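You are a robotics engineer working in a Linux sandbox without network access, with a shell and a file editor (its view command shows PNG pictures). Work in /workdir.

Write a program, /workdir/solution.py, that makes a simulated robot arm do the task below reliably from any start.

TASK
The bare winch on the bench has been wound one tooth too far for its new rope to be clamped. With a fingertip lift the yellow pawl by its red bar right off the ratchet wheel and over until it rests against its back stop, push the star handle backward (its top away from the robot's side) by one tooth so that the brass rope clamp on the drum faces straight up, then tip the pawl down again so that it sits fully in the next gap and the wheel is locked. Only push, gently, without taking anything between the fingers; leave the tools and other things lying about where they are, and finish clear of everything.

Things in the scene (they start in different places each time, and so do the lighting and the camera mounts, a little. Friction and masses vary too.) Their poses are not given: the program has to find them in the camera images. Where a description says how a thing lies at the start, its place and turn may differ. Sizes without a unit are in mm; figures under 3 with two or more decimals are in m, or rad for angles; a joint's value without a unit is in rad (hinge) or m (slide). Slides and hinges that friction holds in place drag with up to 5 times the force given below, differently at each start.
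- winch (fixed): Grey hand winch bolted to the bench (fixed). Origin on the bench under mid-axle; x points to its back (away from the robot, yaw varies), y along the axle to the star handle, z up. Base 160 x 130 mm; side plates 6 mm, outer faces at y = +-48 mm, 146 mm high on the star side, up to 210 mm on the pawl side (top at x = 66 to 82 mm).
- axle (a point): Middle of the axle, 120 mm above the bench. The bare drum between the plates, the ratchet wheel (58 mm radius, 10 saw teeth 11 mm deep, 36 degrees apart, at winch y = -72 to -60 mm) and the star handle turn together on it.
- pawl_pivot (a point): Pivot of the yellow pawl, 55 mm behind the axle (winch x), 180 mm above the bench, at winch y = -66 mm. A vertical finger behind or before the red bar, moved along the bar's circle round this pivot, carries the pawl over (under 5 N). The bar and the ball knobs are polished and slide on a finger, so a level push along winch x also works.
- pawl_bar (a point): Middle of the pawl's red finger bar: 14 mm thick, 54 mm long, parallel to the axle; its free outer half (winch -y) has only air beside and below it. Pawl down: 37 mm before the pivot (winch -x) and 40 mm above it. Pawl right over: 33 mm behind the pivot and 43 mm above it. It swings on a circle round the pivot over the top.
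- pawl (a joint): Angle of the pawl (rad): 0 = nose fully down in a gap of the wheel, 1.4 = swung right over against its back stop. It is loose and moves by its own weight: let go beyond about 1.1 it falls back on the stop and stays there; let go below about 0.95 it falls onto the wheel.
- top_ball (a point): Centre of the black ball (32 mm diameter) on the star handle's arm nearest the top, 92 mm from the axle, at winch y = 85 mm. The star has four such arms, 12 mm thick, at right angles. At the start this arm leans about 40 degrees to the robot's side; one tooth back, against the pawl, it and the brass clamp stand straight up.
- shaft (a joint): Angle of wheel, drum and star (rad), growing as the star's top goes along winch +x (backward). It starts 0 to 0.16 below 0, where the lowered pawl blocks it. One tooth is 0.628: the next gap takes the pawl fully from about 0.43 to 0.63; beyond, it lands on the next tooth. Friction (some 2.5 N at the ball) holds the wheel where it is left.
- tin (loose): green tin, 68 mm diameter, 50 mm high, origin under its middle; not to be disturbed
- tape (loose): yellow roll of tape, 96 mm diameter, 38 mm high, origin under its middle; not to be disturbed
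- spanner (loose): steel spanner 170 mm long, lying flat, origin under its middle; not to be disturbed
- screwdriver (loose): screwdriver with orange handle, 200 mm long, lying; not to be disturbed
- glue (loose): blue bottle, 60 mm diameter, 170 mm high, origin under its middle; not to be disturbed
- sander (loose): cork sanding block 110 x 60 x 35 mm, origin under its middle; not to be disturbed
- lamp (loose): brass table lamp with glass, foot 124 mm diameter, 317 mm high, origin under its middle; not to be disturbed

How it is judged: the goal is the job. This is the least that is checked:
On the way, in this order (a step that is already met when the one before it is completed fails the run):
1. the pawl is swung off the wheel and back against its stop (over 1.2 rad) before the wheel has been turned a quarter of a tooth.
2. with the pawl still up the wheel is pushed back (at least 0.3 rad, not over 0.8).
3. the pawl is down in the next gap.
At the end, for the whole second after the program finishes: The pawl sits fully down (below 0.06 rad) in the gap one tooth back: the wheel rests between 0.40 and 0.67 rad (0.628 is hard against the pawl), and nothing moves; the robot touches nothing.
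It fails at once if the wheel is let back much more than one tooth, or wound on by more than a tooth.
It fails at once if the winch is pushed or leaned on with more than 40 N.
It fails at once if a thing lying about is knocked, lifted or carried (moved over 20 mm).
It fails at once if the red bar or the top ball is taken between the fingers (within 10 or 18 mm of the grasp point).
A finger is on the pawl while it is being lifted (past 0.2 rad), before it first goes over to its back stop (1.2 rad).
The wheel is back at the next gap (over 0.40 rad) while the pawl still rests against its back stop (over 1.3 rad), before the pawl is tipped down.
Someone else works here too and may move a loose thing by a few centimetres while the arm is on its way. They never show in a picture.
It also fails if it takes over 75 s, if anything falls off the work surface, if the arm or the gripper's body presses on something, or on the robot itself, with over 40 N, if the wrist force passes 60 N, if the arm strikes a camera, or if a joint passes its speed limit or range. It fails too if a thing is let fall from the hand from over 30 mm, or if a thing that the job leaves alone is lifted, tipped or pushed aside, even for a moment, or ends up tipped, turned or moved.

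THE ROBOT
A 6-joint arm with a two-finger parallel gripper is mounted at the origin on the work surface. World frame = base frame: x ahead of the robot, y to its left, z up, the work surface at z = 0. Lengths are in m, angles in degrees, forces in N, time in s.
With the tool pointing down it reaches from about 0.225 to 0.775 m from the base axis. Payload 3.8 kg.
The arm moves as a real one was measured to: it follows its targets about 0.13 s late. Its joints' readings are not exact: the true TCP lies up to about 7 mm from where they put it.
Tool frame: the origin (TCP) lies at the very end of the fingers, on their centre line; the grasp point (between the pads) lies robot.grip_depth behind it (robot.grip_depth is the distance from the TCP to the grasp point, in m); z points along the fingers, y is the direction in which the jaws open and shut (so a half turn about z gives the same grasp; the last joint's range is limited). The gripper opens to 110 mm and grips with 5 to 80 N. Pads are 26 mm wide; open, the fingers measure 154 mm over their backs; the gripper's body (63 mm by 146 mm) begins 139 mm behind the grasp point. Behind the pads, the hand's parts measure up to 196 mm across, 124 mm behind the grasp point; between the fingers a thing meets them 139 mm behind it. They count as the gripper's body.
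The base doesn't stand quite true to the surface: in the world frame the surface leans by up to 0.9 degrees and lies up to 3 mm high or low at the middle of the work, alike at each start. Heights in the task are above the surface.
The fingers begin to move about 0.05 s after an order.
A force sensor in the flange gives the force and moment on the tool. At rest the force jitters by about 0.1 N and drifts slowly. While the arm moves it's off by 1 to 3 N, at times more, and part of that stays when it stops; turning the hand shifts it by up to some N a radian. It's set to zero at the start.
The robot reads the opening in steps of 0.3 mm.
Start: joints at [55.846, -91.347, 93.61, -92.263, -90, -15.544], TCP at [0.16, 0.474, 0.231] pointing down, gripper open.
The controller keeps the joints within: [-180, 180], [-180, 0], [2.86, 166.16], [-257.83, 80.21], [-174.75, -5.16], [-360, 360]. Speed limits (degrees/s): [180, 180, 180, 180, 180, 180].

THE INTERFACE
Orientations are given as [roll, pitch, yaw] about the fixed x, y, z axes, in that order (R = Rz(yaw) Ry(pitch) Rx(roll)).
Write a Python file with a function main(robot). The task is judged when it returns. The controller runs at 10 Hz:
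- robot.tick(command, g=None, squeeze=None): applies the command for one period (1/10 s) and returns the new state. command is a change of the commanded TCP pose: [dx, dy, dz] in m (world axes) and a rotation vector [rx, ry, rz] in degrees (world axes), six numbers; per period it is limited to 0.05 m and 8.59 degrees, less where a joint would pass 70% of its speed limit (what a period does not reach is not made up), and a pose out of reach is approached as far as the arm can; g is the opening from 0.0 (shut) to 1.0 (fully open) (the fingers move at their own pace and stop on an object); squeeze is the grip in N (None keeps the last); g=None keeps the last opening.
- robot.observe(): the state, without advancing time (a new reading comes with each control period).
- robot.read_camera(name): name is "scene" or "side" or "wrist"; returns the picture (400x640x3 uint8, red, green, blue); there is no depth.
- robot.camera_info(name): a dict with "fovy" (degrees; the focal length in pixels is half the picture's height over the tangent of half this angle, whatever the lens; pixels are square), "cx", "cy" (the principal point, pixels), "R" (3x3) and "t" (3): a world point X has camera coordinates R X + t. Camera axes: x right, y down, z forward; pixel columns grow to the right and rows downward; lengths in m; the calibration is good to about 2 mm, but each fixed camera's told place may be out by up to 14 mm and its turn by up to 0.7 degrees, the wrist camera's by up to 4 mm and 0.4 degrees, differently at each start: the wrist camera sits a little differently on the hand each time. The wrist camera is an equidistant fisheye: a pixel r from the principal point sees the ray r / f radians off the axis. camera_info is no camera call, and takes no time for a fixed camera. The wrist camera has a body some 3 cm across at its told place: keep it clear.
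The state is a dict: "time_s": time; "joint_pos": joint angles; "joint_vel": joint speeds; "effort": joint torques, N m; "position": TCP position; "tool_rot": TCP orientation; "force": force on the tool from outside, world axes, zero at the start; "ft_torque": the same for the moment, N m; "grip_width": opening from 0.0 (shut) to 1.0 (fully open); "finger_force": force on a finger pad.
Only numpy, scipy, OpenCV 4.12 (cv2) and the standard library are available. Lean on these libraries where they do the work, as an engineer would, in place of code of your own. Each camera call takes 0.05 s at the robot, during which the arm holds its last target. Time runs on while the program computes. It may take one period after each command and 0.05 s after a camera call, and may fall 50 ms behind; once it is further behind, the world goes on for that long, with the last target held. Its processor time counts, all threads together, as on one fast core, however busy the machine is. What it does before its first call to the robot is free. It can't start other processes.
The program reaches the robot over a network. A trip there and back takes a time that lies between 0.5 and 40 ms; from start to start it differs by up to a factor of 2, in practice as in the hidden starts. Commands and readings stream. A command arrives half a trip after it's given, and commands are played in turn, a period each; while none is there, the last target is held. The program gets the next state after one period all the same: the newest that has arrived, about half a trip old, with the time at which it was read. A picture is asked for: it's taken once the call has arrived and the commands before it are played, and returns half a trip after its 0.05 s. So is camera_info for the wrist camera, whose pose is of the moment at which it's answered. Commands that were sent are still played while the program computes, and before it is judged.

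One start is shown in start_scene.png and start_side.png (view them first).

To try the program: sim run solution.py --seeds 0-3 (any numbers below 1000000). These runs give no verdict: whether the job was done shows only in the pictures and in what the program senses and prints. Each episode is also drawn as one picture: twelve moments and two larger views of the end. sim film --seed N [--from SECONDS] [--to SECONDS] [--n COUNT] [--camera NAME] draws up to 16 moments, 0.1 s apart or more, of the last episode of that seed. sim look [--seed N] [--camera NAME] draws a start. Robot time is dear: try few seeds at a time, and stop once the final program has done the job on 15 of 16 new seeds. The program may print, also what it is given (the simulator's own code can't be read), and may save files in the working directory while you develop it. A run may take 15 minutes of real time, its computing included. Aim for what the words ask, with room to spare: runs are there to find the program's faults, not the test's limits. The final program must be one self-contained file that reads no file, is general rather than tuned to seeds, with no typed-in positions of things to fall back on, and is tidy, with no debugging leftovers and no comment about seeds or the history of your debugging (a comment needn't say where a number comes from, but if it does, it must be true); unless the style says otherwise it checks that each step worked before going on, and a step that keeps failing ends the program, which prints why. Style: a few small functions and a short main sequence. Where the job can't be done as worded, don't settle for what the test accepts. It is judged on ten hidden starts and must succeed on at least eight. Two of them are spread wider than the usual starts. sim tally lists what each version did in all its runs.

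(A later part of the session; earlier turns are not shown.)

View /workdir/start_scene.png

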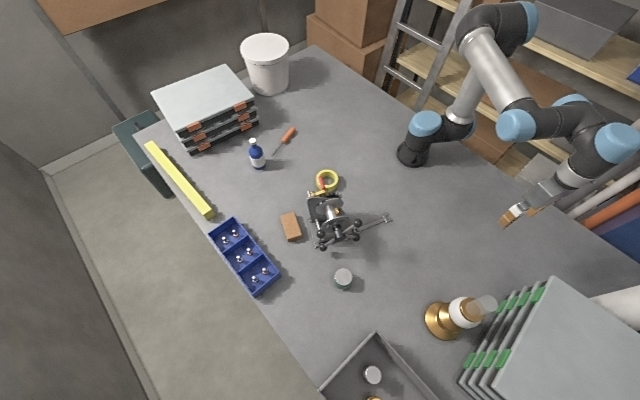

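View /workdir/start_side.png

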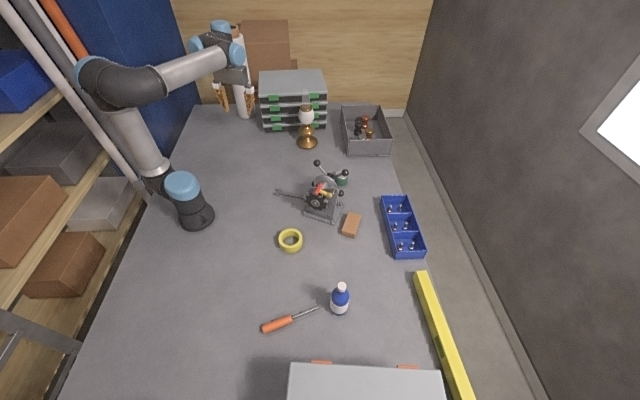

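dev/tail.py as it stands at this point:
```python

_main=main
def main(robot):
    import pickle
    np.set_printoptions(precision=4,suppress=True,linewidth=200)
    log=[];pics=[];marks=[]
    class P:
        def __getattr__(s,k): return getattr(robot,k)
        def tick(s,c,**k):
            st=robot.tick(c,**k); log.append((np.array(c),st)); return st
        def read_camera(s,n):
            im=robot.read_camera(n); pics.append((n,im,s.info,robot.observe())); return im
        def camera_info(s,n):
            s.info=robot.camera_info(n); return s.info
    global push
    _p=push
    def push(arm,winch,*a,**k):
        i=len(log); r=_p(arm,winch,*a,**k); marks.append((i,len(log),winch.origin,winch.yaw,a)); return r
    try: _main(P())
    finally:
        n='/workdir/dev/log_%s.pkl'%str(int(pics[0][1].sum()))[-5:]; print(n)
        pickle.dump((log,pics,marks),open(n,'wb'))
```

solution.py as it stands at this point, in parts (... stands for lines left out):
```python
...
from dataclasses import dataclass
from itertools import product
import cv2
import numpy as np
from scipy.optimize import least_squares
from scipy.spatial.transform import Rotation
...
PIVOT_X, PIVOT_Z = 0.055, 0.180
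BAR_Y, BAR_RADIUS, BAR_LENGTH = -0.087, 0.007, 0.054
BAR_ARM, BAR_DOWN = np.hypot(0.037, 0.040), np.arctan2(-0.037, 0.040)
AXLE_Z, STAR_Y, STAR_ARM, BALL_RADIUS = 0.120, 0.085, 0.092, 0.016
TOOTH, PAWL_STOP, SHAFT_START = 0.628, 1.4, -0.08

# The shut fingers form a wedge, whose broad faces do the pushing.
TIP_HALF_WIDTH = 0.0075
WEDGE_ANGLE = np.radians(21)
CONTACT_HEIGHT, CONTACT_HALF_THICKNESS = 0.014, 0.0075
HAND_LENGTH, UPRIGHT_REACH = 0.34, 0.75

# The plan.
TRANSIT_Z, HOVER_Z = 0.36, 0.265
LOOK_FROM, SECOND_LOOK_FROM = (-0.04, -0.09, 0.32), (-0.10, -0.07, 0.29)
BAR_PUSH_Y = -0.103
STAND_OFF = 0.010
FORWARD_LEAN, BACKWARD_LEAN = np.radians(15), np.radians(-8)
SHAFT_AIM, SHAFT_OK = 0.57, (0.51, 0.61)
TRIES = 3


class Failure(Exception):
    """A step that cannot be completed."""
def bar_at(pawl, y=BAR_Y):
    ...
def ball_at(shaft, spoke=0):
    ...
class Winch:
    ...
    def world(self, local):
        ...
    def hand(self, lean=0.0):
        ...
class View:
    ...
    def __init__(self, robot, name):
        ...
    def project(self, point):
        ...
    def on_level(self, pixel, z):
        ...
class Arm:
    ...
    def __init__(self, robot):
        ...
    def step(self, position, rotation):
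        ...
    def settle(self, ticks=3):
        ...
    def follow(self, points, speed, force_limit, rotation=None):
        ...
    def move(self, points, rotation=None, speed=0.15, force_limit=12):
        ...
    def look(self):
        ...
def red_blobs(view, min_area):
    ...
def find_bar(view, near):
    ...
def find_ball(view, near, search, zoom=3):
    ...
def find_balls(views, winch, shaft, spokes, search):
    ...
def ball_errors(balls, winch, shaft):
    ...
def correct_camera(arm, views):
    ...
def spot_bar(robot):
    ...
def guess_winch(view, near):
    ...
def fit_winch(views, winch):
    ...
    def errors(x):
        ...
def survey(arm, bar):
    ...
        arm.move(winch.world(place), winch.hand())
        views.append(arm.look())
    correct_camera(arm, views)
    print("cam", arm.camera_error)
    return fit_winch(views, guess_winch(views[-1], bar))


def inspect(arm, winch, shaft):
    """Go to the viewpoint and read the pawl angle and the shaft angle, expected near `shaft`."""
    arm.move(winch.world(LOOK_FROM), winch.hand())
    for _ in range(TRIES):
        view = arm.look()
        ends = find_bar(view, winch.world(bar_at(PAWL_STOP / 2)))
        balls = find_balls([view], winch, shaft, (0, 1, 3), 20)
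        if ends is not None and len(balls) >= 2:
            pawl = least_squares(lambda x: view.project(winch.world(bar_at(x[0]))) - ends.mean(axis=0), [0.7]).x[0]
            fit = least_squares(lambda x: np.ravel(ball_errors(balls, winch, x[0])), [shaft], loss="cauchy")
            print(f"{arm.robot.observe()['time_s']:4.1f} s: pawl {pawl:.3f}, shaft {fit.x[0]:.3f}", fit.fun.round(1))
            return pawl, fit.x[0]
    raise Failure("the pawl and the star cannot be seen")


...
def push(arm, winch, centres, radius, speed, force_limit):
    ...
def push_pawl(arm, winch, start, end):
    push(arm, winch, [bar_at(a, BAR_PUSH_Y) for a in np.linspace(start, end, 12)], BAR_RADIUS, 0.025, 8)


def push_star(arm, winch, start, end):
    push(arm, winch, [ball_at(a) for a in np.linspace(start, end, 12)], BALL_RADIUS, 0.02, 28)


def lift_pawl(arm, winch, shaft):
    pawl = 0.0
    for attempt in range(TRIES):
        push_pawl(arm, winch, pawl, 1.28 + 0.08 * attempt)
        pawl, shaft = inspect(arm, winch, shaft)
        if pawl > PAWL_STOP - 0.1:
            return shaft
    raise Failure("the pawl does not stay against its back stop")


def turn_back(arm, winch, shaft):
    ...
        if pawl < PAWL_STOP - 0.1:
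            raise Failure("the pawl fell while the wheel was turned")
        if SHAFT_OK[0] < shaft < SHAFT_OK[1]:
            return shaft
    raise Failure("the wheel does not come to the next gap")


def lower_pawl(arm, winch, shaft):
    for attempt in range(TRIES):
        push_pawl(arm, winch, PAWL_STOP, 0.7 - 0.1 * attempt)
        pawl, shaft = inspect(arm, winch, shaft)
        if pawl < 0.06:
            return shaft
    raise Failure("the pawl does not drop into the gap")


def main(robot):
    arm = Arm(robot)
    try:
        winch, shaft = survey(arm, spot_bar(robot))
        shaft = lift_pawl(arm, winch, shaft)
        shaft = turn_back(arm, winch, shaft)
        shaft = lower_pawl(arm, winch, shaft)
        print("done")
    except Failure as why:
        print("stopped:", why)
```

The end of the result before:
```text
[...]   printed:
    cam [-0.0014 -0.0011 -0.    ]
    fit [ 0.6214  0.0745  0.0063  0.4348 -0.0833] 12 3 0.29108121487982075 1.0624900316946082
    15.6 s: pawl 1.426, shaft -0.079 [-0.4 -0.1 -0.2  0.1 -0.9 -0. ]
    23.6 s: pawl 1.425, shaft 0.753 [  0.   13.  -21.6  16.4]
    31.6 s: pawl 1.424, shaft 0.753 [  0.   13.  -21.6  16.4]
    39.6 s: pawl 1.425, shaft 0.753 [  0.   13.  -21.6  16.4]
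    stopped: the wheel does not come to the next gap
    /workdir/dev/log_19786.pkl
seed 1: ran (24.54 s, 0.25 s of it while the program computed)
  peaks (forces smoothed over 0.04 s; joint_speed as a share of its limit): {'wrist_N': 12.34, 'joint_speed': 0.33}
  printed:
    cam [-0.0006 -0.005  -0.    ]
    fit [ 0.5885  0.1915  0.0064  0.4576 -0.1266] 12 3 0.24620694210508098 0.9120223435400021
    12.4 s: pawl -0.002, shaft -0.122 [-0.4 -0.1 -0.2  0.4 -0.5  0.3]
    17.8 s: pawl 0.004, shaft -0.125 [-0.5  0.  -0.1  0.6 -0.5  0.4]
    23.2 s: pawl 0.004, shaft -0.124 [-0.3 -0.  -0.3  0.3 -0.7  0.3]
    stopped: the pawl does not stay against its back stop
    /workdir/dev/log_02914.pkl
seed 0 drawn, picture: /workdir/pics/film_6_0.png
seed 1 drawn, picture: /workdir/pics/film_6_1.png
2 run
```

```bash
cd /workdir; cat > dev/show.py <<'E'
import sys,pickle,numpy as np,cv2
from scipy.spatial.transform import Rotation as R
np.set_printoptions(precision=1,suppress=True,linewidth=200)
log,pics,marks=pickle.load(open(sys.argv[1],'rb'))
for k in map(int,sys.argv[2:]):
    i,j,o,yaw,a=marks[k]; r=R.from_euler('z',-yaw); print('push',k,a[0][0]*1e3,a[0][-1]*1e3)
    for c,s in log[i:j]:
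        p=r.apply(s['position']-o)*1e3
        if p[2]<262: print('%.1f'%s['time_s'],p,r.apply(s['force']),'%.3f'%s['grip_width'])
w=[p[1][...,::-1] for p in pics if p[0]=='wrist']
while len(w)%3: w.append(w[0]*0)
cv2.imwrite('dev/v.png',np.vstack([np.hstack(w[i:i+3]) for i in range(0,len(w),3)]))
E
python3 dev/show.py dev/log_02914.pkl 0; python3 dev/show.py dev/log_19786.pkl 0 1
```

View /workdir/dev/v.png

View /workdir/pics/film_6_0.png

```text
push 0 [  18. -103.  220.] [  82.7 -103.   226.9]
8.0 [  -2.7 -103.   261. ] [2.1 2.2 1.9] 0.005
8.1 [  -2.6 -103.   256.2] [2.  2.2 1.8] 0.005
8.2 [  -2.5 -103.   249.6] [2.4 2.5 0.4] 0.005
8.3 [  -2.5 -103.   242.3] [1.7 2.  1. ] 0.005
8.4 [  -2.5 -103.   234.9] [2.2 2.  1.5] 0.005
8.5 [  -2.5 -103.   227.4] [1.7 2.4 1.3] 0.005
8.6 [  -2.6 -103.   220. ] [2.2 2.4 0.5] 0.005
8.7 [  -2.6 -103.   213.7] [2.  2.2 0.4] 0.005
8.8 [  -2.6 -103.   209.2] [1.7 1.7 1. ] 0.005
8.9 [  -2.6 -103.   206.4] [1.7 2.4 0.6] 0.005
9.0 [  -2.6 -103.   205.5] [2.2 2.  0.7] 0.005
9.1 [  -2.6 -103.   205.3] [2.  1.9 1. ] 0.005
9.2 [  -2.1 -103.   205.3] [2.1 2.  1.2] 0.005
9.3 [  -1.1 -103.   205.3] [1.9 2.4 0.8] 0.005
9.4 [   0.5 -103.   205.3] [1.9 2.2 0.9] 0.005
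9.5 [   2.7 -103.   205.3] [1.9 2.2 1.1] 0.005
9.6 [   5.2 -103.   205.3] [2.  2.4 1. ] 0.005
9.7 [   7.4 -103.   205.9] [-2.9  2.2  4.5] 0.005
9.8 [   9.4 -103.1  207.5] [-6.1  3.2  8.4] 0.005
9.9 [  11.2 -103.1  209.2] [-5.8  3.7  9.1] 0.005
10.0 [  10.4 -103.2  208.5] [-1.3  2.5  3.2] 0.005
10.1 [   9.5 -103.2  207.8] [-0.4  1.9  2.4] 0.005
10.2 [   9.2 -103.2  207.7] [1.1 1.7 1.6] 0.005
10.3 [   7.8 -103.1  207.5] [2.1 1.6 0.9] 0.005
10.4 [   4.7 -103.1  207.6] [2.6 2.2 0.4] 0.005
10.5 [   1.2 -103.1  209.4] [ 1.9  1.6 -0. ] 0.005
10.6 [  -0.3 -103.1  215.3] [2.6 1.9 0.1] 0.005
10.7 [  -0.5 -103.1  223.2] [1.7 1.9 0.8] 0.005
10.8 [  -0.6 -103.2  231.6] [2.1 2.7 0.5] 0.005
10.9 [  -0.6 -103.2  240. ] [2.4 2.2 0.6] 0.005
11.0 [  -0.6 -103.2  248.3] [2.1 2.1 1. ] 0.005
11.1 [  -0.6 -103.2  255.4] [2.1 1.9 1. ] 0.005
11.2 [  -0.6 -103.2  260.6] [2.2 2.1 1.5] 0.005
push 0 [  18. -103.  220.] [  82.7 -103.   226.9]
8.5 [  -2.7 -103.   261. ] [-4.8  1.3  0.3] 0.005
8.6 [  -2.6 -103.1  256.2] [-5.   1.4  0.1] 0.005
8.7 [  -2.5 -103.   249.6] [-5.1  1.4  0.2] 0.005
8.8 [  -2.5 -103.   242.3] [-4.6  1.2  0. ] 0.005
8.9 [  -2.5 -103.   234.9] [-5.3  1.3  0.1] 0.005
9.0 [  -2.5 -103.   227.4] [-5.2  1.2  0.6] 0.005
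9.1 [  -2.6 -103.   220. ] [-5.4  1.5  0.1] 0.005
9.2 [  -2.6 -103.   213.7] [-5.3  0.8 -0.1] 0.005
9.3 [  -2.6 -103.   209.2] [-4.6  1.  -0.6] 0.005
9.4 [  -2.6 -103.   206.4] [-5.1  1.8 -0.4] 0.005
9.5 [  -2.6 -103.   205.5] [-5.1  1.2 -0.4] 0.005
9.6 [  -2.5 -103.   205.3] [-5.   1.3 -0.1] 0.005
9.7 [  -2.1 -103.   205.3] [-4.9  1.3 -0.1] 0.005
9.8 [  -1.1 -103.   205.3] [-5.3  1.5 -0.2] 0.005
9.9 [   0.5 -103.   205.3] [-5.8  1.2 -0.1] 0.005
10.0 [   2.7 -103.   205.3] [-5.4  1.6 -0.2] 0.005
10.1 [   5.2 -103.   205.3] [-5.1  1.5 -0. ] 0.005
10.2 [   7.5 -103.   205.9] [-4.7  1.7 -0.1] 0.005
10.3 [   9.4 -103.1  207.2] [-6.1  0.8 -0.2] 0.005
10.4 [  11.5 -103.1  208.7] [-7.3  1.7 -0.1] 0.005
10.5 [  13.6 -103.1  210.2] [-8.4  1.6  1.4] 0.005
10.6 [  15.8 -103.1  211.7] [-7.1  1.5  1.3] 0.005
10.7 [  18.  -103.1  212.9] [-7.4  1.3  1.8] 0.005
10.8 [  20.3 -103.1  214.3] [-8.3  1.5  2.1] 0.005
10.9 [  22.7 -103.1  215.4] [-7.2  1.2  2. ] 0.005
11.0 [  25.1 -103.1  216.3] [-6.8  1.6  0.9] 0.005
11.1 [  27.5 -103.1  217.1] [-6.6  1.3  1. ] 0.005
11.2 [  30.  -103.1  217.8] [-6.6  1.7  0.7] 0.005
11.3 [  32.5 -103.1  218.4] [-6.7  1.4  0.4] 0.005
11.4 [  35.  -103.1  218.9] [-6.1  1.3  0.8] 0.005
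11.5 [  37.5 -103.1  219.3] [-6.1  1.6  0.2] 0.005
11.6 [  40.1 -103.   219.6] [-5.7  1.6  0.8] 0.005
11.7 [  42.7 -103.   219.7] [-6.   1.3  0.7] 0.005
11.8 [  45.2 -103.   219.7] [-5.4  1.2 -0.4] 0.005
11.9 [  47.8 -103.   219.6] [-5.1  0.6 -0.2] 0.005
12.0 [  50.4 -103.   219.4] [-5.3  1.4  0.1] 0.005
12.1 [  52.9 -103.   219. ] [-4.9  1.3  0.3] 0.005
12.2 [  55.5 -103.   218.5] [-5.3  1.3 -0.2] 0.005
12.3 [  58. -103.  218.] [-5.5  1.7 -0.1] 0.005
12.4 [  60.4 -103.   217.3] [-5.3  1.5 -0.1] 0.005
12.5 [  62.9 -103.   216.4] [-4.8  1.7  0.3] 0.005
12.6 [  65.3 -103.   215.5] [-5.2  1.8 -0.2] 0.005
12.7 [  67.6 -103.   214.5] [-5.3  1.4 -0.2] 0.005
12.8 [  69.5 -103.   213.5] [-4.7  1.7 -0.2] 0.005
12.9 [  70.9 -103.   212.8] [-5.2  1.2 -0. ] 0.005
13.0 [  71.7 -103.   212.3] [-5.   1.   0.3] 0.005
13.1 [  72.  -103.   212.2] [-5.1  1.4 -0.1] 0.005
13.2 [  72.  -103.1  212.2] [-4.6  1.3 -0.1] 0.005
13.3 [  70.6 -103.   212.1] [-4.8  1.3 -0.2] 0.005
13.4 [  67.2 -103.   212.2] [-4.5  1.2 -0.4] 0.005
13.5 [  63.8 -103.   214.5] [-5.6  1.9 -1.3] 0.005
13.6 [  62.5 -103.   221. ] [-4.9  1.2 -1. ] 0.005
13.7 [  62.2 -103.   229.5] [-4.4  1.7 -0.1] 0.005
13.8 [  62.2 -103.   238.4] [-5.6  1.2 -0.2] 0.005
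13.9 [  62.2 -103.1  247.2] [-4.9  1.5 -0.4] 0.005
14.0 [  62.2 -103.1  254.8] [-5.1  1.5  0.6] 0.005
14.1 [  62.2 -103.1  260.3] [-5.3  1.5  0.1] 0.005
push 1 [-59.7  85.  190. ] [ -5.3  85.  211.8]
17.4 [-89.2  84.9 261. ] [-5.5  1.4  0.4] 0.005
17.5 [-89.2  84.9 256.2] [-5.2  1.3  0.2] 0.005
17.6 [-89.2  85.  249.8] [-5.   1.5 -0.6] 0.005
17.7 [-89.2  85.  242.5] [-5.1  1.8  0.1] 0.005
17.8 [-89.2  85.  235.2] [-4.7  1.6  0.4] 0.005
17.9 [-89.2  85.  227.8] [-4.7  1.8 -0.1] 0.005
18.0 [-89.2  85.  220.4] [-4.8  2.   0.2] 0.005
18.1 [-89.2  85.  213. ] [-5.3  1.2 -0. ] 0.005
18.2 [-89.2  85.  205.6] [-5.5  1.1 -0.5] 0.005
18.3 [-89.2  85.  198.2] [-4.3  0.8  0.3] 0.005
18.4 [-89.2  85.  190.8] [-4.6  1.4 -0.2] 0.005
18.5 [-89.3  85.  184.6] [-5.4  1.2 -0.2] 0.005
18.6 [-89.3  85.  180.1] [-5.4  1.8 -0.1] 0.005
18.7 [-89.3  85.  177.4] [-4.8  1.2 -0.5] 0.005
18.8 [-89.3  85.  176.4] [-5.   1.5 -0.6] 0.005
18.9 [-89.2  85.  176.2] [-5.1  1.3 -0.3] 0.005
19.0 [-88.9  85.  176.2] [-5.5  1.  -0. ] 0.005
19.1 [-88.1  85.  176.2] [-4.8  1.2 -0.1] 0.005
19.2 [-86.8  85.  176.2] [-5.2  1.3  0. ] 0.005
19.3 [-85.   85.  176.2] [-5.6  1.6 -0.2] 0.005
19.4 [-83.   85.  176.2] [-5.7  1.1 -0.5] 0.005
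19.5 [-81.   85.  176.2] [-5.9  1.6 -0.1] 0.005
19.6 [-80.2  85.  176.1] [-21.4   2.6   4.3] 0.005
19.7 [-78.8  85.  177.2] [-26.5   3.8   9.7] 0.005
19.8 [-77.2  85.  178.6] [-28.6   5.   12.9] 0.005
19.9 [-75.5  85.  180.1] [-31.5   5.5  15.9] 0.005
20.0 [-74.1  85.  181.3] [-30.6   6.   18.1] 0.005
20.1 [-74.7  84.9 181.2] [-15.2   2.6   9.5] 0.005
20.2 [-75.3  84.9 180.5] [-7.1  0.9  2. ] 0.005
20.3 [-75.6  84.9 180.2] [-5.3  1.3  0.6] 0.005
20.4 [-77.   85.  180.1] [-4.7  1.3 -0.1] 0.005
20.5 [-80.3  85.  180.1] [-4.6  1.2 -0.8] 0.005
20.6 [-83.8  85.  182.1] [-4.9  1.1 -1.1] 0.005
20.7 [-85.2  85.  188.2] [-4.7  1.4 -1.1] 0.005
20.8 [-85.4  85.  196.3] [-5.3  1.1 -0.5] 0.005
20.9 [-85.5  85.  204.9] [-5.   1.3 -1. ] 0.005
21.0 [-85.5  84.9 213.5] [-5.5  1.4 -0.3] 0.005
21.1 [-85.5  85.  222.1] [-4.7  1.5 -0.1] 0.005
21.2 [-85.5  85.  230.7] [-4.9  1.4  0. ] 0.005
21.3 [-85.5  85.  239.4] [-4.9  2.2 -0.7] 0.005
21.4 [-85.5  84.9 247.9] [-4.4  1.8 -0.3] 0.005
21.5 [-85.4  84.9 255.2] [-4.9  1.5 -0.4] 0.005
21.6 [-85.5  84.9 260.5] [-4.6  1.1  0.1] 0.005
```

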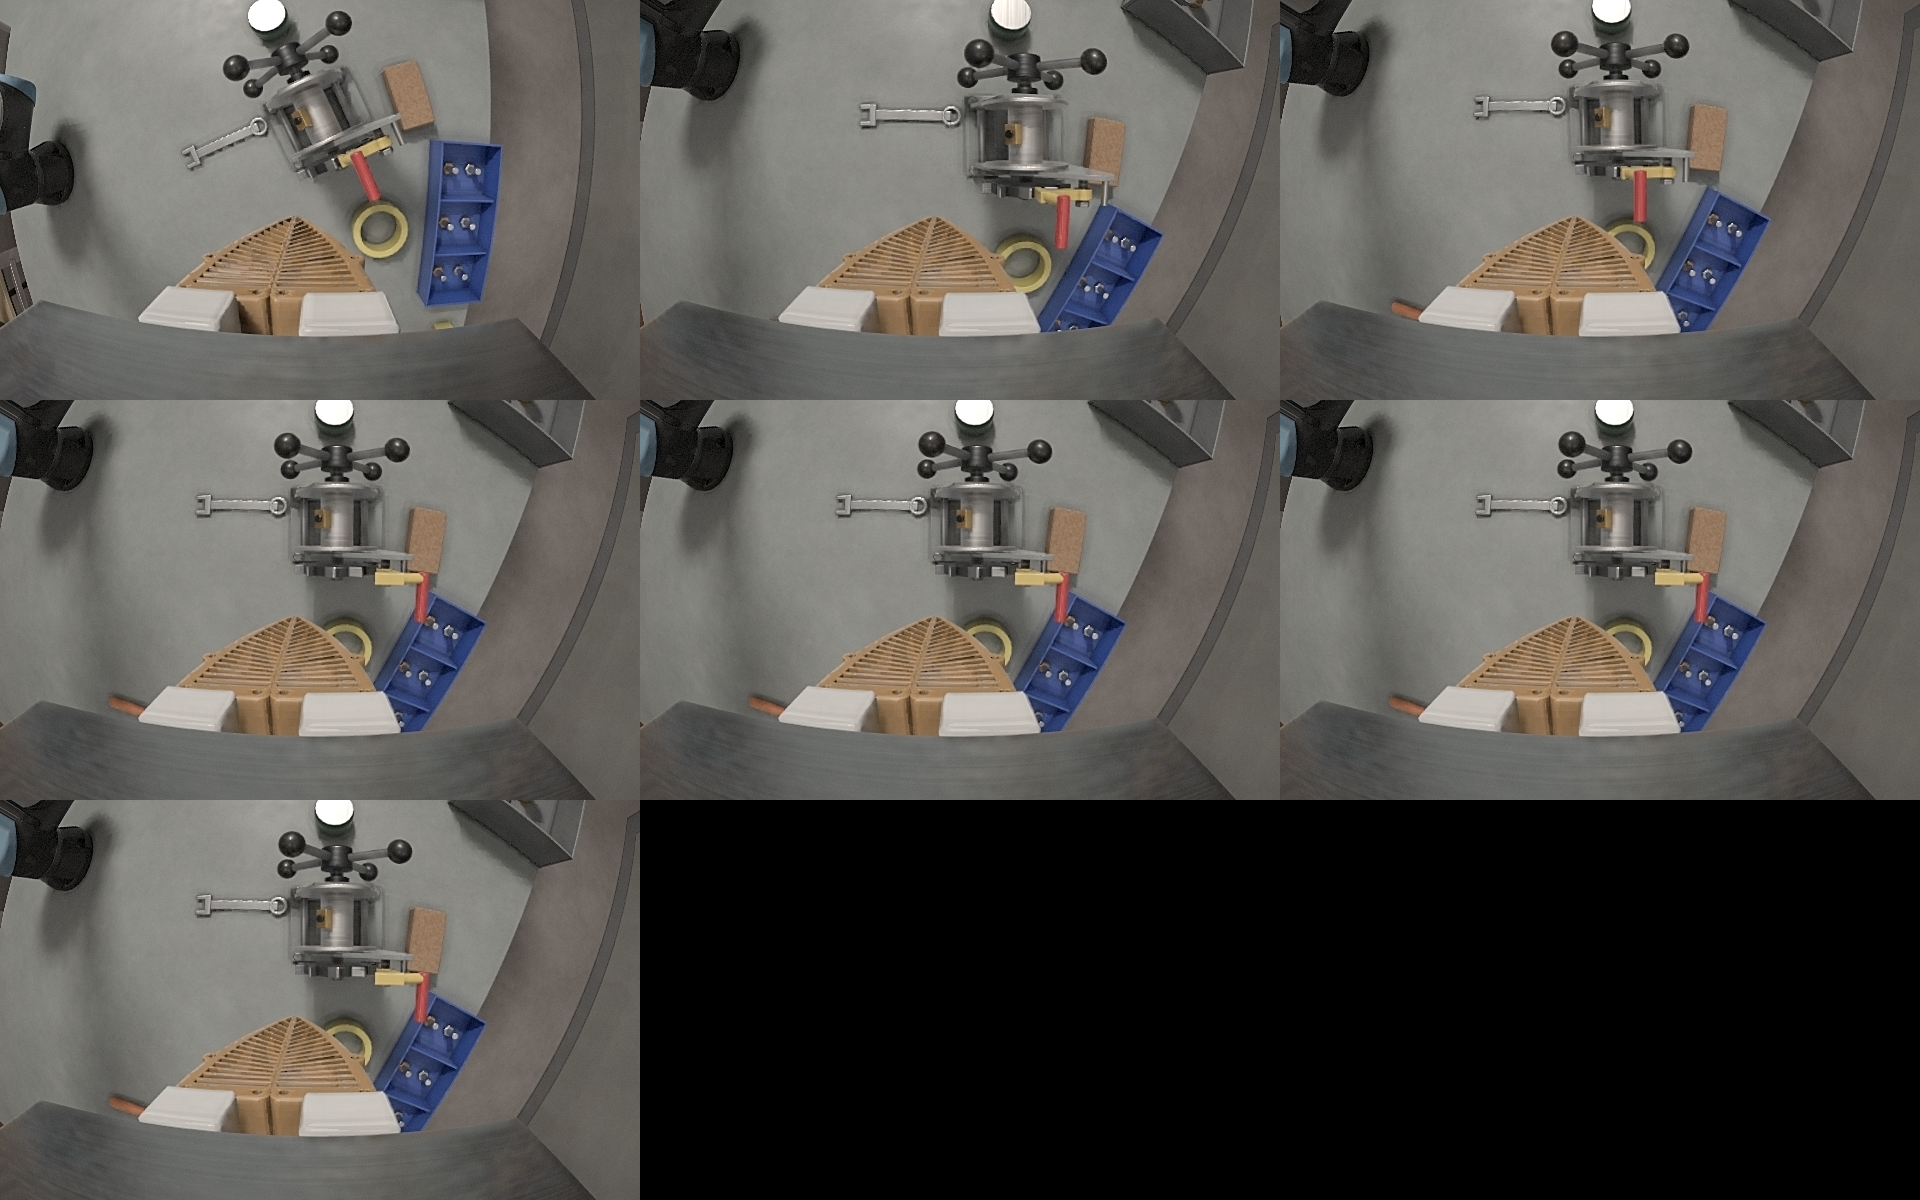

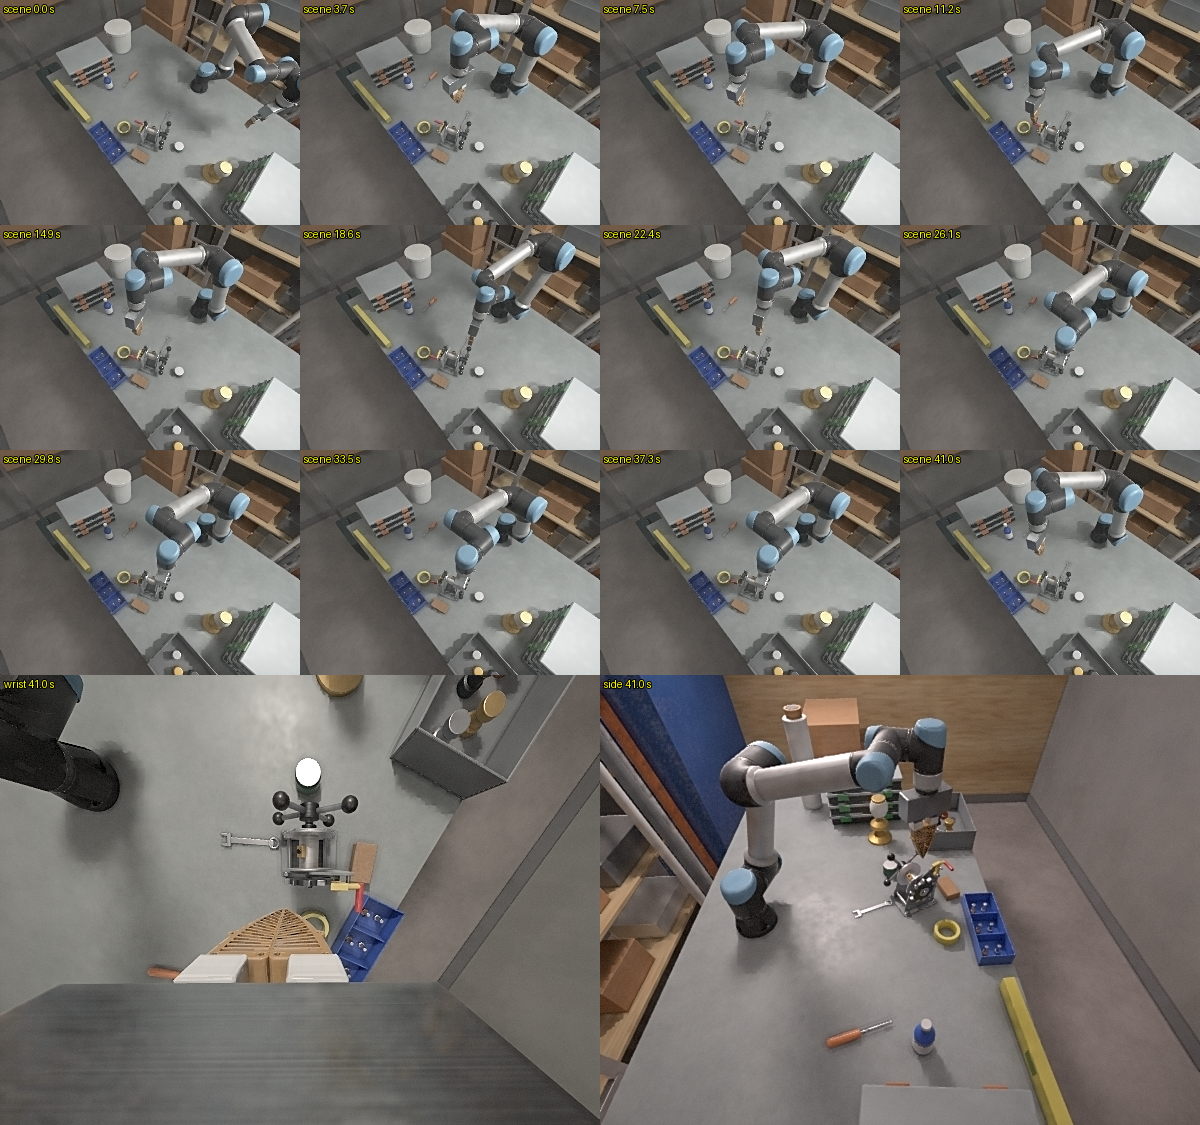

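```bash
cd /workdir; python3 - <<'E'
s=open('solution.py').read()
a=s.index('def inspect('); b=s.index('def main(')
s=s[:a]+'''def read_shaft(view, winch):
    """The shaft angle that the most balls agree with, or None if fewer than two do."""
    best, most = None, 1
    for guess in np.arange(-0.2, 1.0, 0.15):
        balls = find_balls([view], winch, guess, range(4), 9)
        if len(balls) > most:
            fit = least_squares(lambda x: np.ravel(ball_errors(balls, winch, x[0])), [guess], loss="cauchy")
            agreeing = np.sum(np.linalg.norm(fit.fun.reshape(-1, 2), axis=1) < 2.5)
            if agreeing > most:
                best, most = fit.x[0], agreeing
    return best


def read_pawl(view, winch):
    """The pawl angle, or None if the bar is not seen."""
    ends = find_bar(view, winch.world(bar_at(PAWL_STOP / 2)))
    if ends is None:
        return None
    return least_squares(lambda x: view.project(winch.world(bar_at(x[0]))) - ends.mean(axis=0), [PAWL_STOP / 2]).x[0]


def inspect(arm, winch):
    """Go to the viewpoint and read the pawl angle and the shaft angle."""
    arm.move(winch.world(LOOK_FROM), winch.hand())
    for _ in range(TRIES):
        view = arm.look()
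        pawl, shaft = read_pawl(view, winch), read_shaft(view, winch)
        if pawl is not None and shaft is not None:
            print(f"pawl {pawl:.3f} rad, shaft {shaft:.3f} rad")
            return pawl, shaft
    raise Failure("the pawl and the star cannot be seen")


# ---------------------------------------------------------------- pushes

def push(arm, winch, centre_at, radius, start, end, speed, force_limit):
    """Carry a round thing along its arc with a face of the wedge, then lift clear.

    The finger rises faster than the thing rolls up its face, so that friction helps the push.
    """
    sense = np.sign(end - start)
    run_up = STAND_OFF / np.linalg.norm(centre_at(start + 0.1) - centre_at(start)) * 0.1
    angles = np.linspace(start - sense * run_up, end, 16)
    centres = np.array([centre_at(a) for a in angles])
    heights = CONTACT_HEIGHT + SLIDE * radius * np.abs(end - angles)
    reach = np.hypot(*winch.world(centres - [sense * (radius + STAND_OFF), 0, 0]).T[:2])
    lean = np.clip(FORWARD_LEAN if sense > 0 else BACKWARD_LEAN,
                   (reach.max() - UPRIGHT_REACH[1]) / HAND_LENGTH, (reach.min() - UPRIGHT_REACH[0]) / HAND_LENGTH)
    sideways = TIP_HALF_THICKNESS + heights * np.tan(WEDGE_ANGLE) + radius * np.cos(WEDGE_ANGLE)
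    to_centre = np.c_[sense * sideways, 0 * heights, heights - radius * np.sin(WEDGE_ANGLE)]
    path = winch.world(centres - Rotation.from_euler("y", -lean).apply(to_centre))

    hover = winch.origin[2] + HOVER_Z
    arm.move([*path[0, :2], hover], winch.hand(lean))
    arm.move(path[0], speed=0.07, force_limit=8)
    arm.settle(2)
    done = arm.follow(path, speed, force_limit)
    arm.settle(2)
    clear = arm.position + winch.world((-sense * STAND_OFF, 0, 0)) - winch.origin
    arm.move([clear, [*clear[:2], hover]], speed=0.08, force_limit=np.inf)
    return done


def push_pawl(arm, winch, start, end):
    push(arm, winch, lambda a: bar_at(a, BAR_PUSH_Y), BAR_RADIUS, start, end, 0.025, 10)


def push_star(arm, winch, start, end):
    push(arm, winch, ball_at, BALL_RADIUS, start, end, 0.02, 28)


def lift_pawl(arm, winch):
    pawl = 0.0
    for attempt in range(TRIES):
        push_pawl(arm, winch, pawl, 1.28 + 0.08 * attempt)
        pawl, shaft = inspect(arm, winch)
        if pawl > PAWL_STOP - 0.1:
            return shaft
    raise Failure("the pawl does not stay against its back stop")


def turn_back(arm, winch, shaft):
    aim = SHAFT_AIM
    for _ in range(TRIES):
        push_star(arm, winch, shaft, aim)
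        pawl, shaft = inspect(arm, winch)
        if pawl < PAWL_STOP - 0.1:
            raise Failure("the pawl fell while the wheel was turned")
        if SHAFT_OK[0] < shaft < SHAFT_OK[1]:
            return shaft
    raise Failure("the wheel does not come to the next gap")


def lower_pawl(arm, winch):
    for attempt in range(TRIES):
        push_pawl(arm, winch, PAWL_STOP, 0.7 - 0.1 * attempt)
        pawl, shaft = inspect(arm, winch)
        if pawl < 0.06:
            return shaft
    raise Failure("the pawl does not drop into the gap")


'''+s[b:]
s=s.replace("lift_pawl(arm, winch, shaft)","lift_pawl(arm, winch)").replace("lower_pawl(arm, winch, shaft)","lower_pawl(arm, winch)")
s=s.replace("TIP_HALF_WIDTH = 0.0075","TIP_HALF_WIDTH, TIP_HALF_THICKNESS = 0.0075, 0.003")
s=s.replace("CONTACT_HEIGHT, CONTACT_HALF_THICKNESS = 0.014, 0.0075","CONTACT_HEIGHT, SLIDE = 0.012, 1.5")
s=s.replace("0.34, 0.75","0.34, (0.27, 0.75)").replace("np.radians(15), np.radians(-8)","np.radians(20), np.radians(-12)").replace("STAND_OFF = 0.010","STAND_OFF = 0.012")
open('solution.py','w').write(s)
s=open('dev/show.py').read().replace(",a[0][0]*1e3,a[0][-1]*1e3",",a[1:]").replace("<262","<240")
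open('dev/show.py','w').write(s)
s=open('dev/tail.py').read().replace("winch.yaw,a)","winch.yaw,(0,)+a[1:])")
open('dev/tail.py','w').write(s)
E
cat solution.py dev/tail.py > dev/try.py; sim run dev/try.py --seeds 0-1;  python3 dev/show.py dev/log_02914.pkl 0; python3 dev/show.py dev/log_19786.pkl 1 2
```

```text
seed 0: ran (37.72 s, 0.61 s of it while the program computed)
  peaks (forces smoothed over 0.04 s; joint_speed as a share of its limit): {'wrist_N': 11.78, 'joint_speed': 0.33}
  printed:
    cam [-0.0014 -0.0011 -0.    ]
    fit [ 0.6214  0.0745  0.0063  0.4348 -0.0833] 12 3 0.29108121487982075 1.0624900316946082
    pawl 1.426 rad, shaft -0.085 rad
    pawl 1.425 rad, shaft 0.575 rad
    pawl -0.000 rad, shaft 0.575 rad
    done
    /workdir/dev/log_19786.pkl
seed 1: ran (37.46 s, 0.77 s of it while the program computed)
  peaks (forces smoothed over 0.04 s; joint_speed as a share of its limit): {'wrist_N': 4.52, 'joint_speed': 0.35}
  printed:
    cam [-0.0006 -0.005  -0.    ]
    fit [ 0.5885  0.1915  0.0064  0.4576 -0.1266] 12 3 0.24620694210508098 0.9120223435400021
    pawl 1.402 rad, shaft -0.126 rad
    pawl 1.403 rad, shaft 0.587 rad
    pawl 0.003 rad, shaft 0.587 rad
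    done
    /workdir/dev/log_02914.pkl
seed 0 drawn, picture: /workdir/pics/film_8_0.png
seed 1 drawn, picture: /workdir/pics/film_8_1.png
2 run
push 0 (0.007, 0.0, 1.28, 0.025, 10)
8.5 [  -0.2 -103.   236.5] [1.3 2.4 1.5] 0.005
8.6 [  -0.2 -103.   229.5] [1.8 2.4 1. ] 0.005
8.7 [  -0.1 -103.   222.4] [1.6 2.2 1. ] 0.005
8.8 [  -0.2 -103.   215.4] [1.3 1.6 1.6] 0.005
8.9 [  -0.2 -103.   208.3] [1.2 2.6 1. ] 0.005
9.0 [  -0.2 -103.   201.3] [1.6 1.7 0.9] 0.005
9.1 [  -0.2 -103.   194.3] [1.5 1.9 1.4] 0.005
9.2 [  -0.2 -103.   188.3] [1.9 2.1 1.4] 0.005
9.3 [  -0.2 -103.   184. ] [1.8 2.4 0.9] 0.005
9.4 [  -0.2 -103.   181.4] [1.7 2.2 0.9] 0.005
9.5 [  -0.2 -103.   180.5] [1.8 2.  1.4] 0.005
9.6 [  -0.2 -103.   180.4] [1.9 2.2 1.4] 0.005
9.7 [   0.  -103.   180.7] [1.9 1.8 1.3] 0.005
9.8 [   0.5 -103.   181.5] [1.6 2.1 1.2] 0.005
9.9 [   1.4 -103.   182.9] [1.2 2.  0.8] 0.005
10.0 [   2.6 -103.   184.8] [1.7 2.3 0.7] 0.005
10.1 [   4.  -103.   186.8] [1.6 1.9 0.8] 0.005
10.2 [   5.5 -103.   188.9] [1.9 1.6 0.7] 0.005
10.3 [   6.9 -103.   190.8] [0.9 1.7 0.7] 0.005
10.4 [   8.6 -103.   192.8] [1.1 2.2 0.5] 0.005
10.5 [  10.3 -103.   194.7] [1.  1.8 0.8] 0.005
10.6 [  12.  -103.   196.5] [1.5 2.  0.4] 0.005
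10.7 [  13.9 -103.   198.3] [0.6 2.  0.7] 0.005
10.8 [  15.8 -103.   200. ] [1.  2.4 0.6] 0.005
10.9 [  17.7 -103.   201.6] [1.1 2.1 0.5] 0.005
11.0 [  19.7 -103.   203.2] [1.2 2.2 0.9] 0.005
11.1 [  21.8 -103.   204.6] [1.  2.  0.7] 0.005
11.2 [  23.9 -103.   206.1] [1.1 2.1 1.3] 0.005
11.3 [  26.1 -103.   207.4] [1.3 2.3 1.1] 0.005
11.4 [  28.3 -103.   208.6] [1.1 2.  0.6] 0.005
11.5 [  30.6 -103.   209.8] [1.2 1.7 1. ] 0.005
11.6 [  32.9 -103.   210.8] [0.7 2.3 0.5] 0.005
11.7 [  35.3 -103.   211.8] [0.9 1.6 0.8] 0.005
11.8 [  37.7 -103.   212.7] [1.  1.9 0.8] 0.005
11.9 [  40.1 -103.   213.5] [1.  2.3 0.9] 0.005
12.0 [  42.6 -103.   214.1] [1.5 1.6 0.9] 0.005
12.1 [  45.1 -103.   214.7] [1.3 2.1 0.9] 0.005
12.2 [  47.6 -103.   215.1] [1.6 2.1 1.2] 0.005
12.3 [  50.1 -103.   215.5] [1.2 2.  1.1] 0.005
12.4 [  52.6 -103.   215.7] [1.  1.7 1.5] 0.005
12.5 [  55.2 -103.   215.8] [1.2 2.4 1.8] 0.005
12.6 [  57.7 -103.   215.8] [1.6 2.  1.5] 0.005
12.7 [  60.3 -103.   215.6] [1.  2.1 1.5] 0.005
12.8 [  62.8 -103.   215.4] [1.7 2.  1.1] 0.005
12.9 [  65.3 -103.   215. ] [1.5 2.  1.5] 0.005
13.0 [  67.8 -103.   214.5] [1.3 1.6 1.3] 0.005
13.1 [  69.9 -103.   214. ] [1.9 2.1 1.2] 0.005
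13.2 [  71.4 -103.   213.5] [1.7 1.5 1.6] 0.005
13.3 [  72.3 -103.   213.2] [1.8 2.3 1.4] 0.005
13.4 [  72.6 -103.   213.2] [1.6 2.1 1.3] 0.005
13.5 [  72.5 -103.1  213.2] [2.  2.3 1.5] 0.005
13.6 [  71.1 -103.   213.1] [1.9 2.  0.9] 0.005
13.7 [  67.6 -103.   213.2] [1.5 2.1 0.5] 0.005
13.8 [  63.2 -103.   214.5] [ 1.6  1.6 -0.4] 0.005
13.9 [  61.2 -103.   220.4] [1.5 2.3 0.6] 0.005
14.0 [  60.8 -103.   229. ] [1.7 1.7 0.3] 0.005
14.1 [  60.7 -103.   237.9] [1.9 1.7 0.7] 0.005
push 1 (0.016, np.float64(-0.08538149777995217), 0.57, 0.02, 28)
18.8 [-88.1  85.  235.4] [-4.8  1.4  0.2] 0.005
18.9 [-88.1  85.  228. ] [-4.8  1.6 -0.2] 0.005
19.0 [-88.1  85.  220.7] [-5.5  1.4 -0.3] 0.005
19.1 [-88.1  85.  213.3] [-5.3  1.1 -0.3] 0.005
19.2 [-88.1  85.  205.9] [-5.   2.   0.1] 0.005
19.3 [-88.1  85.  198.6] [-5.3  1.6 -0.1] 0.005
19.4 [-88.1  85.  191.2] [-5.2  1.5 -0.6] 0.005
19.5 [-88.1  85.  183.8] [-5.1  1.5 -0.4] 0.005
19.6 [-88.1  85.  176.5] [-4.5  1.3  0.1] 0.005
19.7 [-88.1  85.  169.2] [-5.1  1.5 -0.4] 0.005
19.8 [-88.1  85.  161.9] [-5.   1.4 -0.2] 0.005
19.9 [-88.2  85.  155.7] [-5.5  1.4 -0.6] 0.005
20.0 [-88.2  85.  151.2] [-5.1  1.1 -0.4] 0.005
20.1 [-88.2  85.  148.5] [-4.6  1.6 -0.4] 0.005
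20.2 [-88.2  85.  147.6] [-4.4  1.3  0.3] 0.005
20.3 [-88.1  85.  147.4] [-5.   1.3 -0.1] 0.005
20.4 [-88.   85.  147.6] [-5.   1.2 -0.2] 0.005
20.5 [-87.5  85.  148.3] [-4.6  1.3 -0.1] 0.005
20.6 [-86.8  85.  149.3] [-4.6  1.2 -0.3] 0.005
20.7 [-85.8  85.  150.8] [-4.7  1.3 -0.7] 0.005
20.8 [-84.6  85.  152.4] [-5.3  1.4 -0.4] 0.005
20.9 [-83.4  85.  154. ] [-5.1  1.1 -0.3] 0.005
21.0 [-82.3  85.  155.6] [-6.3  1.3 -1.1] 0.005
21.1 [-81.7  85.  156.6] [-12.7   1.2  -3.7] 0.005
21.2 [-80.7  85.  157.8] [-13.7   1.4  -3.3] 0.005
21.3 [-79.4  85.  159.5] [-5.3  2.  -1.7] 0.005
21.4 [-78.1  85.  161. ] [-13.9   1.3  -3.1] 0.005
21.5 [-76.8  85.  162.5] [-13.3   1.5  -3.6] 0.005
21.6 [-75.4  85.  164.2] [-15.3   2.3   0.4] 0.005
21.7 [-74.   85.  165.6] [-15.4   1.7  -1.7] 0.005
21.8 [-72.6  85.  167. ] [-14.1   1.7  -2.4] 0.005
21.9 [-71.2  85.1 168.4] [-13.6   1.2  -3.7] 0.005
22.0 [-69.7  85.1 169.8] [-12.9   1.5  -3.8] 0.005
22.1 [-68.3  85.1 171.2] [-12.9   1.5  -3.7] 0.005
22.2 [-66.8  85.1 172.6] [-13.1   1.6  -3.5] 0.005
22.3 [-65.3  85.1 173.9] [-13.2   1.7  -3.7] 0.005
22.4 [-63.7  85.1 175.2] [-12.5   1.9  -3.5] 0.005
22.5 [-62.2  85.1 176.5] [-12.5   1.5  -3.6] 0.005
22.6 [-60.6  85.1 177.8] [-13.    2.   -3.5] 0.005
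22.7 [-59.   85.1 179. ] [-12.6   1.2  -4.1] 0.005
22.8 [-57.4  85.1 180.2] [-12.6   1.5  -4.4] 0.005
22.9 [-55.8  85.1 181.4] [-12.6   2.3  -3.9] 0.005
23.0 [-54.1  85.1 182.6] [-12.7   1.9  -3.7] 0.005
23.1 [-52.4  85.1 183.8] [-13.1   1.2  -3.1] 0.005
23.2 [-50.7  85.1 184.9] [-13.3   2.1  -3.5] 0.005
23.3 [-49.   85.1 186. ] [-13.    2.1  -3.6] 0.005
23.4 [-47.2  85.1 187.1] [-13.    2.   -3.2] 0.005
23.5 [-45.5  85.  188.2] [-13.6   1.3  -2.4] 0.005
23.6 [-43.7  85.  189.1] [-13.1   1.4  -2.9] 0.005
23.7 [-42.   85.  190.1] [-13.9   1.5  -2.5] 0.005
23.8 [-40.1  85.  191.2] [-13.5   1.9  -1.3] 0.005
23.9 [-38.3  85.  192. ] [-13.4   1.6  -1.8] 0.005
24.0 [-36.5  85.  192.8] [-13.3   1.4  -3.9] 0.005
24.1 [-34.7  85.1 193.5] [-12.7   1.8  -4.4] 0.005
24.2 [-32.8  85.1 194.4] [-13.2   1.8  -3.1] 0.005
24.3 [-31.   85.1 195.1] [-13.1   1.5  -3.2] 0.005
24.4 [-29.1  85.1 195.9] [-13.3   1.7  -3.1] 0.005
24.5 [-27.5  85.  196.5] [-13.7   1.8  -3. ] 0.005
24.6 [-26.3  85.  196.9] [-13.1   1.8  -3.1] 0.005
24.7 [-25.6  85.  197.1] [-12.9   1.7  -2.8] 0.005
24.8 [-25.4  85.1 197.2] [-13.6   2.2  -2.9] 0.005
24.9 [-25.4  85.  197.3] [-11.9   2.   -2.8] 0.005
25.0 [-26.1  85.  198. ] [-4.3  1.2 -0.2] 0.005
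25.1 [-29.3  85.  198.2] [-4.4  1.3 -0.6] 0.005
25.2 [-33.8  85.  199.3] [-5.6  1.3 -1.4] 0.005
25.3 [-35.9  85.  204.8] [-5.1  1.3 -0.4] 0.005
25.4 [-36.2  85.  212.9] [-5.   1.2 -0.2] 0.005
25.5 [-36.3  85.  221.5] [-4.6  1.5 -0.7] 0.005
25.6 [-36.3  85.  230.3] [-4.6  1.1 -0.7] 0.005
25.7 [-36.3  85.  239. ] [-5.1  1.6 -0.3] 0.005
push 2 (0.007, 1.4, 0.7, 0.025, 10)
30.2 [ 115.8 -103.   234.5] [-5.2  1.6 -0.1] 0.005
30.4 [ 115.8 -103.   227. ] [-4.7  1.4 -0.5] 0.005
30.4 [ 115.8 -103.   219.4] [-5.2  1.4  0. ] 0.005
30.6 [ 115.8 -103.   211.9] [-5.4  0.8 -0.1] 0.005
30.6 [ 115.7 -103.   205.5] [-5.1  1.6 -0.1] 0.005
30.8 [ 115.7 -103.   200.9] [-5.5  2.   0.1] 0.005
30.9 [ 115.7 -103.   198.2] [-4.6  1.4  0.1] 0.005
30.9 [ 115.7 -103.   197.1] [-5.4  1.4  0.6] 0.005
31.1 [ 115.7 -103.   197. ] [-5.2  1.7  0.2] 0.005
31.1 [ 115.4 -103.   197.2] [-5.1  1.2  0.5] 0.005
31.2 [ 114.8 -103.   198. ] [-4.6  1.2 -0.5] 0.005
31.4 [ 113.8 -103.   199.2] [-4.9  1.4 -0.1] 0.005
31.4 [ 112.4 -103.   200.9] [-5.   1.3  0.2] 0.005
31.6 [ 110.8 -103.   202.7] [-5.   1.3  0.2] 0.005
31.6 [ 109.1 -103.   204.6] [-4.3  1.2 -0. ] 0.005
31.8 [ 107.3 -103.   206.3] [-4.4  1.9 -0. ] 0.005
31.9 [ 105.4 -103.   208. ] [-4.2  2.   0. ] 0.005
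31.9 [ 103.5 -103.   209.7] [-4.8  1.8 -0.2] 0.005
32.0 [ 101.5 -103.   211.3] [-4.6  1.5  0. ] 0.005
32.1 [  99.5 -103.   212.8] [-4.5  1.3  0.3] 0.005
32.2 [  97.5 -103.   214.2] [-4.3  1.4 -0.4] 0.005
32.4 [  95.3 -103.   215.6] [-5.   1.8 -0.4] 0.005
32.5 [  93.2 -103.   216.9] [-4.6  1.3 -0.5] 0.005
32.5 [  91.  -103.   218.1] [-4.8  1.2 -0.1] 0.005
32.6 [  88.7 -103.   219.2] [-4.8  0.9  0.2] 0.005
32.8 [  86.4 -103.   220.3] [-4.5  1.2  0.6] 0.005
32.9 [  84.1 -103.   221.3] [-5.6  1.5 -0.1] 0.005
33.0 [  81.7 -103.   222.2] [-4.7  1.3 -0.3] 0.005
33.0 [  79.3 -103.   223. ] [-4.7  1.6  0.3] 0.005
33.1 [  76.9 -103.   223.7] [-4.3  1.4 -0. ] 0.005
33.2 [  74.5 -103.   224.4] [-4.4  1.4  0.1] 0.005
33.4 [  72.1 -103.   224.9] [-4.3  1.   0.1] 0.005
33.5 [  70.  -103.   225.4] [-4.9  1.9  0.1] 0.005
33.5 [  68.5 -103.   225.6] [-4.9  1.4 -0.2] 0.005
33.6 [  67.6 -103.   225.8] [-4.7  1.5  0. ] 0.005
33.8 [  67.2 -103.   225.8] [-4.8  1.1 -0.1] 0.005
33.9 [  67.3 -102.9  225.8] [-5.3  1.3 -0.1] 0.005
34.0 [  68.6 -103.   225.9] [-5.6  1.3  0.3] 0.005
34.0 [  71.9 -103.   225.9] [-5.5  1.4  0. ] 0.005
34.1 [  76.4 -103.   226.7] [-4.1  1.2 -0.8] 0.005
34.2 [  78.5 -102.9  231.7] [-5.3  1.1 -0.3] 0.005
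34.4 [  79.1 -103.   239.7] [-4.5  0.9 -0.2] 0.005
```

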